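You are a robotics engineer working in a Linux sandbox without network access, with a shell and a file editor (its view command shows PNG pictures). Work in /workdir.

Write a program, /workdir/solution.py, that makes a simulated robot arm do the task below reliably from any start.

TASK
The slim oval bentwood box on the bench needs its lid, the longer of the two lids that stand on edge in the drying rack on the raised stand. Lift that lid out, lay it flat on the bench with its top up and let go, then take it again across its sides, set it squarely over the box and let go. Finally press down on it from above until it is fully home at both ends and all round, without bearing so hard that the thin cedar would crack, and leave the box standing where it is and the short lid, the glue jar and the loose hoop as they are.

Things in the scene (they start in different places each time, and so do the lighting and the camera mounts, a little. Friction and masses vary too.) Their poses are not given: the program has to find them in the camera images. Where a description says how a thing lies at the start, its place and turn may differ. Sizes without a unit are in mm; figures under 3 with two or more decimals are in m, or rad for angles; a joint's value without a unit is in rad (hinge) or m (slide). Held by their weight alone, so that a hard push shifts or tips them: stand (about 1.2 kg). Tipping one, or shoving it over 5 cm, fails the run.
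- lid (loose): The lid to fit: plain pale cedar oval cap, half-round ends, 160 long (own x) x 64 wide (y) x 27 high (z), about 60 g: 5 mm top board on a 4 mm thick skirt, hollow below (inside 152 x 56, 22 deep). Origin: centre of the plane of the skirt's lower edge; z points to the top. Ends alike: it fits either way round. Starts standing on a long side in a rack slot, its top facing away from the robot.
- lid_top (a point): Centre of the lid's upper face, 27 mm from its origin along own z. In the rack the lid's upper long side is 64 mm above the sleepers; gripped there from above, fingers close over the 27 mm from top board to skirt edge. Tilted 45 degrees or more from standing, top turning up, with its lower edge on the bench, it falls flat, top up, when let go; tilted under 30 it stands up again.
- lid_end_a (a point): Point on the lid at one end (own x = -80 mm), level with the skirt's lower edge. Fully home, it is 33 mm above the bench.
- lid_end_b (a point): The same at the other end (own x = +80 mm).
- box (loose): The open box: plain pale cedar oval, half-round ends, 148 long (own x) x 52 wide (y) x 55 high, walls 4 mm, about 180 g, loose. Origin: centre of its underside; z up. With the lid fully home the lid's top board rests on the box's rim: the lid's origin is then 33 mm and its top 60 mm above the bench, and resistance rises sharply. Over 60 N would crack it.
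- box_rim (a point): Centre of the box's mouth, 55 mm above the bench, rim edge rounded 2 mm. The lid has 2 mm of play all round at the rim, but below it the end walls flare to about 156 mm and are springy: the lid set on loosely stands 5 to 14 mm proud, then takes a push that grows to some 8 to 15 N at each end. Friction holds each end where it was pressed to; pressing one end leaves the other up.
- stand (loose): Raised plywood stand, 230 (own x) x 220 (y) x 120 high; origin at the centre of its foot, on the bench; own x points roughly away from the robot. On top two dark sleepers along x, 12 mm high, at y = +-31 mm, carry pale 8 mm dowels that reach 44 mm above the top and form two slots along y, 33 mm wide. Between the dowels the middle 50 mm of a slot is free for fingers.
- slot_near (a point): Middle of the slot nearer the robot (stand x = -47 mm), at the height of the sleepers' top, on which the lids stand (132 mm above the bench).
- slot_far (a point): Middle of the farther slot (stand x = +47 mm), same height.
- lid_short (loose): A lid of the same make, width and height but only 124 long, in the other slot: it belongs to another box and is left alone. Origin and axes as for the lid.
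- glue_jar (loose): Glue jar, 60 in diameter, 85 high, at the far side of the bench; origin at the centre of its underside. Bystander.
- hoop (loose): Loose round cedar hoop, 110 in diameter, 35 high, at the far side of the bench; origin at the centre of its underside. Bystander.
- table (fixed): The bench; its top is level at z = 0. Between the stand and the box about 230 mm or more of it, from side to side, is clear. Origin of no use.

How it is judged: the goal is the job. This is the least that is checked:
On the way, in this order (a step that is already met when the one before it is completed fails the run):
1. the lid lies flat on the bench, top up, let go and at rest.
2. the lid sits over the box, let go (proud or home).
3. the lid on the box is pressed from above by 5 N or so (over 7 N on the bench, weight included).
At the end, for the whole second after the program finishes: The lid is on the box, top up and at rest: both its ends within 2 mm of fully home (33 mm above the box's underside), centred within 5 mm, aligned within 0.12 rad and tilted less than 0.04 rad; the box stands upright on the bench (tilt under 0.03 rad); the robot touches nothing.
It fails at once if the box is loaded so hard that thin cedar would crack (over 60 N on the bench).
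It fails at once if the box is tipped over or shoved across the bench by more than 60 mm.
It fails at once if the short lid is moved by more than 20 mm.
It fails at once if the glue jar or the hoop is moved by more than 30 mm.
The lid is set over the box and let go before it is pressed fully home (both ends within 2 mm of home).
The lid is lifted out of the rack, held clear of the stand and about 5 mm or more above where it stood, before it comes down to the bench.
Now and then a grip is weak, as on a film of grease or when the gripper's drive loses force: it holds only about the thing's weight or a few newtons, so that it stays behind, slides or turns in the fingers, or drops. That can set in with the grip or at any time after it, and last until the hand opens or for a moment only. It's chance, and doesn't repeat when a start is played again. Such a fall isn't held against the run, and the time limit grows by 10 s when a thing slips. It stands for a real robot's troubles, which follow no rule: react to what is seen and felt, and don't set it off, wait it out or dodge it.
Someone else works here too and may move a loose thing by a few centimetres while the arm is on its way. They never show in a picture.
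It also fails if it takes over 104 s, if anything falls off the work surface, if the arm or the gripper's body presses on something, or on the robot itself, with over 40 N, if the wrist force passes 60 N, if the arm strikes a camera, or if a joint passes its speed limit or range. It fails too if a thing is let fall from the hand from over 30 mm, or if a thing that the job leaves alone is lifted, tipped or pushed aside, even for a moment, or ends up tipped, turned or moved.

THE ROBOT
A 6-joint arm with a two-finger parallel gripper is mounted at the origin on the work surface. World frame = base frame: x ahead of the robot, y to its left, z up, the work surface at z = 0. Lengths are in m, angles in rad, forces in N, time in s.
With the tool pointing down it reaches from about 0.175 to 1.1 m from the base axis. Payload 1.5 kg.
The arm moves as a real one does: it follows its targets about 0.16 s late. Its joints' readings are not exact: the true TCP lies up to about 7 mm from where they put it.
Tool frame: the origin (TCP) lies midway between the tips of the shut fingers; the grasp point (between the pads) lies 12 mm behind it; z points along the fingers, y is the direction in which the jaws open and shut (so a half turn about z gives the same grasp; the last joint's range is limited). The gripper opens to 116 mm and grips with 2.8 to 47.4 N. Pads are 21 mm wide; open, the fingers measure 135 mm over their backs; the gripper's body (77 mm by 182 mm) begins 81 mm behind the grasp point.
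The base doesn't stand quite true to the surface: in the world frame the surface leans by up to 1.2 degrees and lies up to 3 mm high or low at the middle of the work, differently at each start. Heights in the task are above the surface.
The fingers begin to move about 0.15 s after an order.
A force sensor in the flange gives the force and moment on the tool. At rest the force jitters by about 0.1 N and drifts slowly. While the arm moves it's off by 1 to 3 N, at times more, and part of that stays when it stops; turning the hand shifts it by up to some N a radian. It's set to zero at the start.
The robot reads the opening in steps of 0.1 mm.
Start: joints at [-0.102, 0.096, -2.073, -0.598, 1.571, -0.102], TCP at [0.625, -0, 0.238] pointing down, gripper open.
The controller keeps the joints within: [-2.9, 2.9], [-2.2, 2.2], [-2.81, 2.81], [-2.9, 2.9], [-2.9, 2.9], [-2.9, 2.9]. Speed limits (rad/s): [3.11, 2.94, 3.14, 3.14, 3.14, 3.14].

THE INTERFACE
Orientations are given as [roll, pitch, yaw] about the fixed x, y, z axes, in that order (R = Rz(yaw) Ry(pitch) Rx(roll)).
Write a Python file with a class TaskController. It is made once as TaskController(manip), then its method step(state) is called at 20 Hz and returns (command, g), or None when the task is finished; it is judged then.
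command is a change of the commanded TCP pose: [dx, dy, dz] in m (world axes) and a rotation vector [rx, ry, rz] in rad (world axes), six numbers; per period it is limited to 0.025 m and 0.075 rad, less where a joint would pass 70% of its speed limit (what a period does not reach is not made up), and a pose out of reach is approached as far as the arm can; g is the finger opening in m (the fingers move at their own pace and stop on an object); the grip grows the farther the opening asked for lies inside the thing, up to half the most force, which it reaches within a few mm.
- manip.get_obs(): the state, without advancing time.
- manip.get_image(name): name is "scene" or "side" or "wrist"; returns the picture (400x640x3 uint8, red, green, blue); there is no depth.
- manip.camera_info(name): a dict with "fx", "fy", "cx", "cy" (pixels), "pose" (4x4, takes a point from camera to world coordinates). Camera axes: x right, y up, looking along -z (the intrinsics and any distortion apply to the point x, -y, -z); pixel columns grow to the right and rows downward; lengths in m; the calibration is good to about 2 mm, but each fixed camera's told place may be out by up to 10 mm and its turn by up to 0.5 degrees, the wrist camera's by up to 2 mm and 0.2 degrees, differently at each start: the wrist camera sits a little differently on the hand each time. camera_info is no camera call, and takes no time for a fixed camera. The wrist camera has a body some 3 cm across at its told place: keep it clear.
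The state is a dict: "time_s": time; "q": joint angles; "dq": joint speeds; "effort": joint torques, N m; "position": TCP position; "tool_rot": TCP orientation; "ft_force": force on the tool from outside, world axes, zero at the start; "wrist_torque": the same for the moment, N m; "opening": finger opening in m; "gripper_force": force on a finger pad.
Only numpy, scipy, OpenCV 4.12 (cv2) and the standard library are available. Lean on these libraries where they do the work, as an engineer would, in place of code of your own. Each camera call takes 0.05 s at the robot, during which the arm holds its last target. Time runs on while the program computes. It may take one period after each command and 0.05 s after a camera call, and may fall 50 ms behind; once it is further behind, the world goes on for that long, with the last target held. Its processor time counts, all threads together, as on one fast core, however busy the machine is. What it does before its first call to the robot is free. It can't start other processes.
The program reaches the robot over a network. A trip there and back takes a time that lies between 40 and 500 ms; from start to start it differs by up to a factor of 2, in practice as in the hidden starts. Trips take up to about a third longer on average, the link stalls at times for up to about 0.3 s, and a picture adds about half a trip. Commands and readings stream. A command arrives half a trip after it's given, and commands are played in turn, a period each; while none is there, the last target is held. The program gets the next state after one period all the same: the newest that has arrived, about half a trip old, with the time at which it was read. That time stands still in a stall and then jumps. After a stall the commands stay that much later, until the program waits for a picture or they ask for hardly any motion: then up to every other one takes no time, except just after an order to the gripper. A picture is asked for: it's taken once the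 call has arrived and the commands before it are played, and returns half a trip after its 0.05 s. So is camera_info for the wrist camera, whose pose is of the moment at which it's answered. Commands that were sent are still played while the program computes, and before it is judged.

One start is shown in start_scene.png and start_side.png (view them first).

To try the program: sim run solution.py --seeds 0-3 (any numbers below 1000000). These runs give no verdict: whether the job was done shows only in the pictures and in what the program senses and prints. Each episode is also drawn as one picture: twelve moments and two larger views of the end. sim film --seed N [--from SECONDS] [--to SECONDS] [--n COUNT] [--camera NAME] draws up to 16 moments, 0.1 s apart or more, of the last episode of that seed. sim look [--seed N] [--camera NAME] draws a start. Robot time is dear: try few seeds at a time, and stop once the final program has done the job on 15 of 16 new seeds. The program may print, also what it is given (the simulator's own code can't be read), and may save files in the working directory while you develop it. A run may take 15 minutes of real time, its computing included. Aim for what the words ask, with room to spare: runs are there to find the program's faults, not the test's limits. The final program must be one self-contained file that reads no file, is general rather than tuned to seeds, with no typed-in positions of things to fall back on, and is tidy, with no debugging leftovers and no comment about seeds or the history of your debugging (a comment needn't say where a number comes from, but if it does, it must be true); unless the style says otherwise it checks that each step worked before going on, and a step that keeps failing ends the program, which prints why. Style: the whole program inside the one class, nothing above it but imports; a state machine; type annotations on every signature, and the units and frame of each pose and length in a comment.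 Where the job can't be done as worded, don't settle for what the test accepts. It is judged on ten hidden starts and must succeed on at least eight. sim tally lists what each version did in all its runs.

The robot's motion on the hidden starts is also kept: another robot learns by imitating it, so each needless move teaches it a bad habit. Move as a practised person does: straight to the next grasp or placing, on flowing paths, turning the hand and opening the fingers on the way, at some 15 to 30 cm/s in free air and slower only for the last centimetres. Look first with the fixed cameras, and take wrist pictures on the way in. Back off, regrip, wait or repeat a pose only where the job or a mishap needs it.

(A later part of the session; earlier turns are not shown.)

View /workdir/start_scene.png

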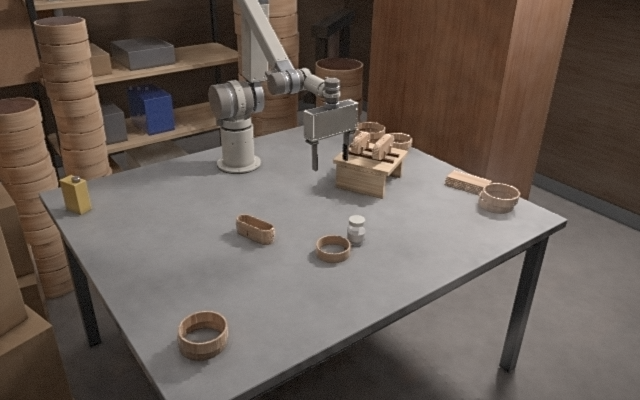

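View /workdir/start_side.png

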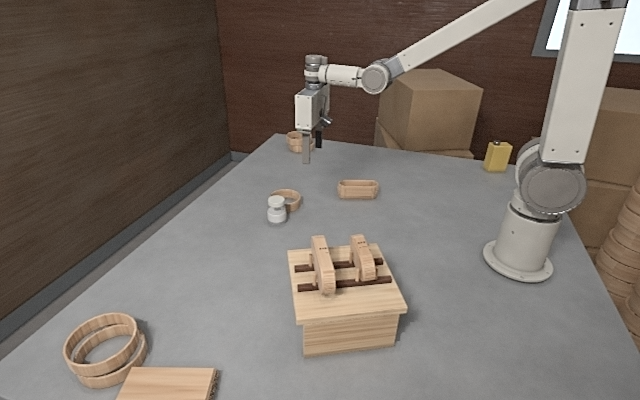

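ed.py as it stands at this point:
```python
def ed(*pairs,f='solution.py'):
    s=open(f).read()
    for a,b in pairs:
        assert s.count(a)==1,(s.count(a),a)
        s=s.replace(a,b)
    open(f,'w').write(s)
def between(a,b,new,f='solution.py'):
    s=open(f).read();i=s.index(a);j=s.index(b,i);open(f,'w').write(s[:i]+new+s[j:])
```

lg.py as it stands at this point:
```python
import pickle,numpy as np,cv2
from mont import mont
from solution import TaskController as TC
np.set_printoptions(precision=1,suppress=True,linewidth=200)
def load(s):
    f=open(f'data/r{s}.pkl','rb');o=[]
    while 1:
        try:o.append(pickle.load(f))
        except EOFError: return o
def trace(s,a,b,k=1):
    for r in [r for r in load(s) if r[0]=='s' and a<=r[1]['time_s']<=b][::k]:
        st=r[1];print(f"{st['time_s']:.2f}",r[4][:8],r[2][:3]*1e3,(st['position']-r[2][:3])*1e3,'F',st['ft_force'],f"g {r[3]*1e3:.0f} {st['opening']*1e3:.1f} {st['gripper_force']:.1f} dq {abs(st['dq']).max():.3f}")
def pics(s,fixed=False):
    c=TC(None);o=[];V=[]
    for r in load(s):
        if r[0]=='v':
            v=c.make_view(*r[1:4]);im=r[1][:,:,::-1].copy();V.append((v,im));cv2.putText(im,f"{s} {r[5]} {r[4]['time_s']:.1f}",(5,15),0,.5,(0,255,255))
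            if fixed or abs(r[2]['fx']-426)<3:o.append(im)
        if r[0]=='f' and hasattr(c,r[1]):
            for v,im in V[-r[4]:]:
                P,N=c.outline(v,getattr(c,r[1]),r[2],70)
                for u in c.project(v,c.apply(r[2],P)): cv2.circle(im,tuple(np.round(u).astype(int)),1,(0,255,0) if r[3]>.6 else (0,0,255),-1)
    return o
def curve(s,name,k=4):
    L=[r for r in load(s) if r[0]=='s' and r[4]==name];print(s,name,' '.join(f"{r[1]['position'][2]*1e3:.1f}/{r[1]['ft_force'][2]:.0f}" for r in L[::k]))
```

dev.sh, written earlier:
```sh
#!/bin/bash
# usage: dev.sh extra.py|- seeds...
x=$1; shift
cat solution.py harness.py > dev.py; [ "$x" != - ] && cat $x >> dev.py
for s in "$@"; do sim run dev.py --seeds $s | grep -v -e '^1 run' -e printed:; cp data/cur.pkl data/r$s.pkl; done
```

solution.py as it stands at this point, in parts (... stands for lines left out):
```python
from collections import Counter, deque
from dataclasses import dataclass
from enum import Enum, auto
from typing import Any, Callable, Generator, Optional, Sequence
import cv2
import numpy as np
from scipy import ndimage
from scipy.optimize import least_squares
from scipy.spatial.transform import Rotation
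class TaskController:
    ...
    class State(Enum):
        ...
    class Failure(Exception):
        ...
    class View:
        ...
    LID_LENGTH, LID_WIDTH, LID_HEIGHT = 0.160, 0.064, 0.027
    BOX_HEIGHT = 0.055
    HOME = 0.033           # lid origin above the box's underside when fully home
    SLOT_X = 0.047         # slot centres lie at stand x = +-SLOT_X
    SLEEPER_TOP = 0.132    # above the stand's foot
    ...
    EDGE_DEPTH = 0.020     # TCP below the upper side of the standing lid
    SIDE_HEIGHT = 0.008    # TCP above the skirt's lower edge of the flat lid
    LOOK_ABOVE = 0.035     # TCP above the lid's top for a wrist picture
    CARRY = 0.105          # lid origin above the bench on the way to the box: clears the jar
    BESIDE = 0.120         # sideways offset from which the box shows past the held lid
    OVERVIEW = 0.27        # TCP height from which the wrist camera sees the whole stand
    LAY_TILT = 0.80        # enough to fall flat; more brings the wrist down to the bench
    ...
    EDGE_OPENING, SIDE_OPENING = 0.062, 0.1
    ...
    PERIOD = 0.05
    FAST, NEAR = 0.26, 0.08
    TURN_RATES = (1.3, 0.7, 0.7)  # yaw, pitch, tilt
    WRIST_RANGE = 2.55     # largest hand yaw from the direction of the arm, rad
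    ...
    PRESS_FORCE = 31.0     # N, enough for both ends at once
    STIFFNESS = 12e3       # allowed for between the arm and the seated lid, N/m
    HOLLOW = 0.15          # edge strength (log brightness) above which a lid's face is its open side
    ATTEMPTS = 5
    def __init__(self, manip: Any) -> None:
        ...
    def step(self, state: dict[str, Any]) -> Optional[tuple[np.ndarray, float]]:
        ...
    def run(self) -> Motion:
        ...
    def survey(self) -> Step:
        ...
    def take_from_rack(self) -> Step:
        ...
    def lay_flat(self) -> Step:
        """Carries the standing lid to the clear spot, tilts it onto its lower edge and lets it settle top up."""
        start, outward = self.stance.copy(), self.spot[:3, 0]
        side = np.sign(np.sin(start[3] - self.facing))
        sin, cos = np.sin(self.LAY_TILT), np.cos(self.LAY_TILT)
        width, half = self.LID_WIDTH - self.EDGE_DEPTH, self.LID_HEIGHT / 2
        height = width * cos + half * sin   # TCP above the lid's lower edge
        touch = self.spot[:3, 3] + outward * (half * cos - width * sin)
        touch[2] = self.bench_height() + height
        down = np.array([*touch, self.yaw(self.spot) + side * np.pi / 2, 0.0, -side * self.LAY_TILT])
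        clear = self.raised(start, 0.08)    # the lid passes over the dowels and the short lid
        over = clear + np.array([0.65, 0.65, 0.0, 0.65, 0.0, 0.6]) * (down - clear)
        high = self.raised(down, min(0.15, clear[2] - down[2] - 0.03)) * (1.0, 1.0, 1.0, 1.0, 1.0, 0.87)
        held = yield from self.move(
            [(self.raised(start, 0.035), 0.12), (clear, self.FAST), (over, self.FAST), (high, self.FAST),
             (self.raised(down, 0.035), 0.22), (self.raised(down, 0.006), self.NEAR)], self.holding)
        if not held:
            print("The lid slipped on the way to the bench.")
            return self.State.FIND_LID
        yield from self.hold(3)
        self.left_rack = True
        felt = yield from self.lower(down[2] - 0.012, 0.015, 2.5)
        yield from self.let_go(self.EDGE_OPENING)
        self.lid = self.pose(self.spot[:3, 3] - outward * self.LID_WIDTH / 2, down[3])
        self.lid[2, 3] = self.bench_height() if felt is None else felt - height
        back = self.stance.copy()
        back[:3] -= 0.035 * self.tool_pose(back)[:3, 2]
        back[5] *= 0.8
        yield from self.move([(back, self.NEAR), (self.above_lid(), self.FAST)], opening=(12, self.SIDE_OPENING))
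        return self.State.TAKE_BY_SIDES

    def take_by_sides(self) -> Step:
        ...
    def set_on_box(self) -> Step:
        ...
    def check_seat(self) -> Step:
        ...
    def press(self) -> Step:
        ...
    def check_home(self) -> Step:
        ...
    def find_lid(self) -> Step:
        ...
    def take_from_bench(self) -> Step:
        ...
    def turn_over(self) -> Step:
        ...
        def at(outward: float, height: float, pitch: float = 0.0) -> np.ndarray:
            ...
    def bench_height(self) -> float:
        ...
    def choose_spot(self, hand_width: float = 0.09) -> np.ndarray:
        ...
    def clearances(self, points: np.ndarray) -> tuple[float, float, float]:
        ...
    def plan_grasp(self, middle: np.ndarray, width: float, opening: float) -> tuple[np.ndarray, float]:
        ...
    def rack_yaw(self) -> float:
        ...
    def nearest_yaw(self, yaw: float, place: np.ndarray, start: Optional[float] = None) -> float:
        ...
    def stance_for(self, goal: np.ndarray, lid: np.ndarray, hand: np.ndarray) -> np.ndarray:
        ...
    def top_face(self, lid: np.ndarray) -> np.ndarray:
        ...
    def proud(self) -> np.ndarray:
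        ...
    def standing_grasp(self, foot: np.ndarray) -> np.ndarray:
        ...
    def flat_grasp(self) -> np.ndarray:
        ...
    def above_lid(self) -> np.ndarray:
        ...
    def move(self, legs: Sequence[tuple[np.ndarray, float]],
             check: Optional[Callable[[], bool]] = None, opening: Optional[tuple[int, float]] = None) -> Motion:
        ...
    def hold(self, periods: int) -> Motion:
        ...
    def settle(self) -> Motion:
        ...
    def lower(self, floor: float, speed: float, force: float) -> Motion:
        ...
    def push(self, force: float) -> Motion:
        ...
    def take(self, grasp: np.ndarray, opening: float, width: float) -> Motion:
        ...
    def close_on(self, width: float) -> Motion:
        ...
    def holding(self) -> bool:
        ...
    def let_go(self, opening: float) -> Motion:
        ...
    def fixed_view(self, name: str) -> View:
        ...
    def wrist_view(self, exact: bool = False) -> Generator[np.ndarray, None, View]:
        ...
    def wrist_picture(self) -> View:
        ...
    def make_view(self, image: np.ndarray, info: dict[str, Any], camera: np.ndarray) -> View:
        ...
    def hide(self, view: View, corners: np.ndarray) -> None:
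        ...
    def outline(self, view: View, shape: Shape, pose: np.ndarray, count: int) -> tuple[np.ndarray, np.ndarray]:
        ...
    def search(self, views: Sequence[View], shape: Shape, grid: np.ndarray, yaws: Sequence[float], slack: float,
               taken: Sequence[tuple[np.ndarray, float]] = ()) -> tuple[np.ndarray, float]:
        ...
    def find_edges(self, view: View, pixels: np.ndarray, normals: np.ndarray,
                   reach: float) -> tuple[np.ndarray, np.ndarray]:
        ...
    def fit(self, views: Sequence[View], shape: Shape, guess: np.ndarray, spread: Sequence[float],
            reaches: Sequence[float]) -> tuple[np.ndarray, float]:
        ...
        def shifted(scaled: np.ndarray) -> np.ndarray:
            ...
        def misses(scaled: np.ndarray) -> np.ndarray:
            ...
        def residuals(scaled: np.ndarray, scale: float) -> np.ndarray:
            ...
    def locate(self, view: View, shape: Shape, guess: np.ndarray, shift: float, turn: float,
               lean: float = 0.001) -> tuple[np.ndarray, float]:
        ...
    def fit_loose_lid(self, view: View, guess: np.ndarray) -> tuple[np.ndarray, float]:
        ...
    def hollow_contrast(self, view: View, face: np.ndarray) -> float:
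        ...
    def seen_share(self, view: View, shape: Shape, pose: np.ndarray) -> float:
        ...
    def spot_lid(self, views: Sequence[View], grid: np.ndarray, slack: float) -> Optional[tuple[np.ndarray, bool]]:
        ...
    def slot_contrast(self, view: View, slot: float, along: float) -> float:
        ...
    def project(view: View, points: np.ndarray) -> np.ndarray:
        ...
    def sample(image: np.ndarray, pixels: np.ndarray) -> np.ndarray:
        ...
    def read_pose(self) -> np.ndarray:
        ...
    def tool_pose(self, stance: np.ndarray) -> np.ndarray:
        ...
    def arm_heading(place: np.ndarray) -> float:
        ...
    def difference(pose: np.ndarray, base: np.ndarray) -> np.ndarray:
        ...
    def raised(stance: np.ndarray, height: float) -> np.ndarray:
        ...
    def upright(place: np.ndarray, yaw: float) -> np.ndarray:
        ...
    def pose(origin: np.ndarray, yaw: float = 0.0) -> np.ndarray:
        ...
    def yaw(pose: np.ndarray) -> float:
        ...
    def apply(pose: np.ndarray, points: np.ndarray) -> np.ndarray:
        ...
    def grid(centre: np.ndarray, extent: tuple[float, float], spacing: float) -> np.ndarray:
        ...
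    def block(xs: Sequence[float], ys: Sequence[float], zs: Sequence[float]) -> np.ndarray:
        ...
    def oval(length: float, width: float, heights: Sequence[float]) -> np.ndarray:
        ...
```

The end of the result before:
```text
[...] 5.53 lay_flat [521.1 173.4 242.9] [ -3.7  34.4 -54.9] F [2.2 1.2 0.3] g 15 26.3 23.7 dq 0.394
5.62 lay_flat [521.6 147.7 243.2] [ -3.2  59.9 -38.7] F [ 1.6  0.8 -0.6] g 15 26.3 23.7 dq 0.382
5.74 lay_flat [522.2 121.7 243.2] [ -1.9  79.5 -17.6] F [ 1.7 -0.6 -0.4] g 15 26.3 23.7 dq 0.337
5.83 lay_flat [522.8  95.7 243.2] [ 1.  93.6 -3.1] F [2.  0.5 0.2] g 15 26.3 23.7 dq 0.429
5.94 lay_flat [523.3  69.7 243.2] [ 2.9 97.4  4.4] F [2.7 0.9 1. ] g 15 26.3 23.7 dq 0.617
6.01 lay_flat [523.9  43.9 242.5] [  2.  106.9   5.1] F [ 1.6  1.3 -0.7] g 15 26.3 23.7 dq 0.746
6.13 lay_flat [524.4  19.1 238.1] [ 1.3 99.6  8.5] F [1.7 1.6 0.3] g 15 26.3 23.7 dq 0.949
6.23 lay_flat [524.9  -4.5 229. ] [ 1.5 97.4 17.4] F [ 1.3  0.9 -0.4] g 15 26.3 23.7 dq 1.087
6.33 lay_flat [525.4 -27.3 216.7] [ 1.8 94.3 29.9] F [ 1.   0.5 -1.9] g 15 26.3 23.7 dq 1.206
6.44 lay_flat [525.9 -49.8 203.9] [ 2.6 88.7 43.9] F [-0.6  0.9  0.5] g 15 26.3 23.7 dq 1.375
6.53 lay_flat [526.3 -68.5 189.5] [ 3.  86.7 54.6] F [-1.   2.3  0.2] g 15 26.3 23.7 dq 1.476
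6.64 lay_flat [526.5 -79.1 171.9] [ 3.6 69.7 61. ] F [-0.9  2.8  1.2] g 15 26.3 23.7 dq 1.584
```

```bash
cd /workdir && cp solution.py v27.py && python - <<'E'
from ed import *
ed(('''        clear = self.raised(start, 0.08)    # the lid passes over the dowels and the short lid
''','''        # A rising arm lags toward its base; drawn out slowly and a little outward, the lid misses the dowels.
        drawn = self.raised(start, 0.038)
        drawn[:2] += 0.002 * start[:2] / np.linalg.norm(start[:2])
        clear = self.raised(drawn, 0.042)   # the lid passes over the dowels and the short lid
'''),
('[(self.raised(start, 0.035), 0.12), (clear, self.FAST), (over','[(drawn, 0.055), (clear, 0.2), (over'))
E
./dev.sh - 1 113 | grep -v "fit "; python -c "
from lg import *
for s in (1,113):
    L=[r for r in load(s) if r[0]=='s' and r[4]=='lay_flat'];t=L[0][1]['time_s'];print(s)
    p0=L[0][1]['position']
    for r in L[:32]: print(round(r[1]['time_s'],2),(r[1]['position']-p0)*1e3,r[1]['ft_force'],r[1]['wrist_torque'])
"; sim tally | tail -2
```

```text
seed 1: ran (28.97 s, 0.17 s of it while the program computed)
  peaks (forces smoothed over 0.04 s; joint_speed as a share of its limit): {'wrist_N': 36.99, 'joint_speed': 0.54}
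    [0.0] survey
    [0.8] take_from_rack
         ends 0.254
         ends 0.035
    [4.5] lay_flat
         lower floor 26.3 felt 38.9 cmd 33.8
    [10.6] take_by_sides
         hollow 0.047
    [12.7] set_on_box
         seen 0.76
         lower floor 50.8 felt None cmd 50.8
    [17.7] check_seat
         proud [4.1 7.2]
    [18.8] press
         push True home 59.6 z 58.7 [ 9.2  1.  32.8]
    [27.2] check_home
         proud [-1.8 -1.1]
    The lid is home.
seed 1 drawn, picture: /workdir/pics/film_69_1.png
seed 113: ran (30.7 s, 0.19 s of it while the program computed)
  peaks (forces smoothed over 0.04 s; joint_speed as a share of its limit): {'wrist_N': 33.87, 'joint_speed': 0.48}
    [0.0] survey
         seen 0.43
    [1.1] take_from_rack
         ends 0.066
         ends 0.256
    [5.1] lay_flat
         lower floor 27.0 felt 38.4 cmd 34.5
    [11.4] take_by_sides
         hollow 0.040
    [13.8] set_on_box
         seen 0.71
         lower floor 47.7 felt None cmd 47.7
    [20.7] check_seat
         proud [7.6 7.7]
    [22.0] press
         push True home 56.6 z 56.8 [-0.3 -1.2 32.3]
    [28.7] check_home
         proud [-1.1  0.4]
    The lid is home.
seed 113 drawn, picture: /workdir/pics/film_70_113.png
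1
4.47 [0. 0. 0.] [ 1.9  6.4 -0.7] [ 0. -0.  0.]
4.53 [-0.  0. -0.] [ 2.   6.4 -0.6] [ 0. -0.  0.]
4.58 [-0. -0. -0.] [ 2.1  6.3 -0.6] [0. 0. 0.]
4.62 [0. 0. 0.] [ 1.8  6.2 -0.6] [0. 0. 0.]
4.67 [0. 0. 0.] [ 1.6  6.1 -0.8] [0. 0. 0.]
4.72 [-0. -0. -0.] [ 1.8  6.2 -0.6] [ 0. -0.  0.]
4.78 [ 0. -0.  0.] [ 1.7  6.4 -0.4] [0. 0. 0.]
4.82 [0. 0. 0.] [ 1.9  6.6 -0.8] [0. 0. 0.]
4.88 [-0.2 -0.  -0.1] [2.8 6.5 1.7] [ 0.1 -0.2  0. ]
4.92 [-1.2 -0.3 -0.1] [ 2.5  6.6 -0.2] [ 0.1 -0.2  0. ]
4.97 [-2.4 -0.8  0.6] [ 5.2  5.3 -1.7] [-0.1 -0.8  0. ]
5.03 [-3.7 -1.1  1.9] [ 4.7  5.6 -2.1] [-0.1 -0.7  0. ]
5.06 [-4.1 -1.2  3.5] [ 3.8  5.7 -2. ] [-0.2 -0.6  0. ]
5.12 [-3.5 -1.   8.1] [ 2.5  6.4 -0.4] [0. 0. 0.]
5.17 [-2.5 -0.7 12. ] [ 1.6  6.1 -0.9] [0. 0. 0.]
5.22 [-1.4 -0.4 16. ] [ 2.3  7.1 -0.9] [0. 0. 0.]
5.27 [-0.6 -0.2 19.1] [ 2.   6.8 -1.4] [0. 0. 0.]
5.33 [ 0.1  0.1 23.1] [ 1.6  6.5 -0.4] [ 0. -0.  0.]
5.38 [ 0.5  0.1 26.2] [ 1.8  6.1 -1.5] [0. 0. 0.]
5.42 [ 0.6  0.2 28.8] [ 2.2  5.8 -1.5] [0. 0. 0.]
5.47 [ 0.5  0.2 32.9] [ 1.8  6.3 -1.8] [0. 0. 0.]
5.51 [ 0.5  0.2 35.7] [ 2.1  6.3 -1.4] [0. 0. 0.]
5.58 [ 0.4  0.4 43. ] [ 2.3  6.2 -1.3] [0. 0. 0.]
5.62 [ 0.8  0.4 49.9] [ 1.2  6.9 -1.3] [0.1 0.  0. ]
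5.67 [ 1.6 -0.1 57.5] [ 2.4  7.4 -1.1] [0.1 0.  0. ]
5.72 [ 2.8 -1.3 63.9] [ 1.1  7.1 -1.7] [0.1 0.  0. ]
5.78 [ 5.3 -5.9 71.8] [ 0.9  8.  -1.5] [0.1 0.1 0. ]
5.83 [  8.9 -12.3  78.1] [ 1.2  7.5 -0.6] [0.1 0.1 0. ]
5.87 [ 13.1 -19.   82.6] [2.1 7.5 0.3] [0.1 0.  0.1]
5.92 [ 18.3 -30.4  85.8] [ 0.7  8.1 -0.5] [0.1 0.1 0.1]
5.97 [ 21.9 -41.4  86.2] [-0.5  6.6 -0.1] [0.1 0.1 0.1]
6.01 [ 24.1 -49.   85.9] [1.1 7.2 0.2] [0.1 0.2 0.1]
113
5.12 [0. 0. 0.] [-4.3 -0.9  0.7] [ 0.  0. -0.]
5.16 [-0.1  0.  -0.1] [-3.9 -0.7  1. ] [ 0.  -0.1 -0.1]
5.22 [-0.1 -0.  -0.1] [-4.5 -0.8  2.9] [-0.   0.1 -0.1]
5.25 [-0.1 -0.  -0.1] [-4.1 -0.7  3.4] [-0.   0.  -0.1]
5.32 [-0.1 -0.  -0.1] [-4.2 -0.3  3.8] [-0.   0.  -0.1]
5.38 [-0.1 -0.  -0.1] [-4.2 -0.7  3.4] [-0.   0.  -0.1]
5.42 [-0.1 -0.  -0.2] [-4.1 -0.6  3.4] [-0.   0.  -0.1]
5.46 [-0.1 -0.  -0.1] [-4.6 -1.1  3.6] [-0.   0.  -0.1]
5.52 [-0.1 -0.1 -0.1] [-4.2 -0.9  3.4] [-0.   0.  -0.1]
5.56 [-0.1 -0.  -0.1] [-4.4 -0.8  3.5] [-0.   0.  -0.1]
5.62 [-0.2 -0.  -0.2] [-3.1  0.1  5. ] [ 0.1 -0.4 -0.1]
5.67 [-0.8 -0.2 -0.1] [-2.4  0.7  5. ] [ 0.1 -0.4 -0. ]
5.72 [-2.4 -0.6  0.1] [ 0.7  0.2 -2.6] [ 0.1 -1.5 -0.2]
5.78 [-3.7 -0.9  1.2] [-1.8 -0.6 -1.9] [-0.  -0.7 -0.1]
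5.82 [-4.3 -1.   3.2] [-1.8 -1.3 -1.6] [-0.1 -0.6 -0.1]
5.87 [-4.  -0.9  6.6] [-4.8 -0.7 -0.9] [ 0.  0. -0.]
5.92 [-3.  -0.7 11.4] [-5.6 -0.5  0.1] [ 0.   0.  -0.1]
5.97 [-1.9 -0.4 15.6] [-4.3 -1.7  0.2] [ 0.   0.  -0.1]
6.02 [-1.  -0.2 19.1] [-4.1 -0.1  0.1] [ 0.  -0.  -0.1]
6.05 [-0.5 -0.1 21.6] [-4.5 -0.5 -0.8] [ 0.   0.  -0.1]
6.1 [ 0.1  0.  25.1] [-4.2 -0.8 -0. ] [ 0.  -0.  -0.1]
6.17 [ 0.4  0.1 30. ] [-4.6 -0.7 -0.4] [ 0.   0.  -0.1]
6.2 [ 0.4  0.1 31.9] [-5.4 -0.7 -0.3] [ 0.   0.  -0.1]
6.27 [ 0.3  0.1 37.9] [-5.5 -0.4 -1.4] [ 0.   0.  -0.1]
6.31 [ 0.4  0.1 42.8] [-4.9 -1.5 -0.7] [ 0.   0.  -0.1]
6.38 [ 0.7 -0.1 52.5] [-4.7  0.3 -1.4] [ 0.1  0.  -0.1]
6.39 [ 0.8 -0.5 55.1] [-4.5  0.1 -1.1] [ 0.1  0.  -0.1]
6.47 [ 2.1 -4.2 68.4] [-4.6  1.2  0.7] [ 0.1 -0.  -0.1]
6.53 [  1.7 -10.1  77.4] [-4.3  0.9 -0.8] [ 0.1  0.  -0.1]
6.58 [  0.6 -17.5  83.1] [-3.6  0.3  0.5] [ 0.1 -0.  -0.1]
6.62 [ -2.  -26.8  86.2] [-3.7  0.   0.5] [ 0.1 -0.  -0.1]
6.67 [ -6.1 -37.6  87. ] [-3.9 -0.4  0.2] [ 0.1  0.1 -0. ]
version 28, dev.py: 2 runs, on seeds 1,113; peak wrist force 37 N, highest fall 3 mm, largest shift of a thing to be left alone 4 mm
The program as it stands hasn't run.
```

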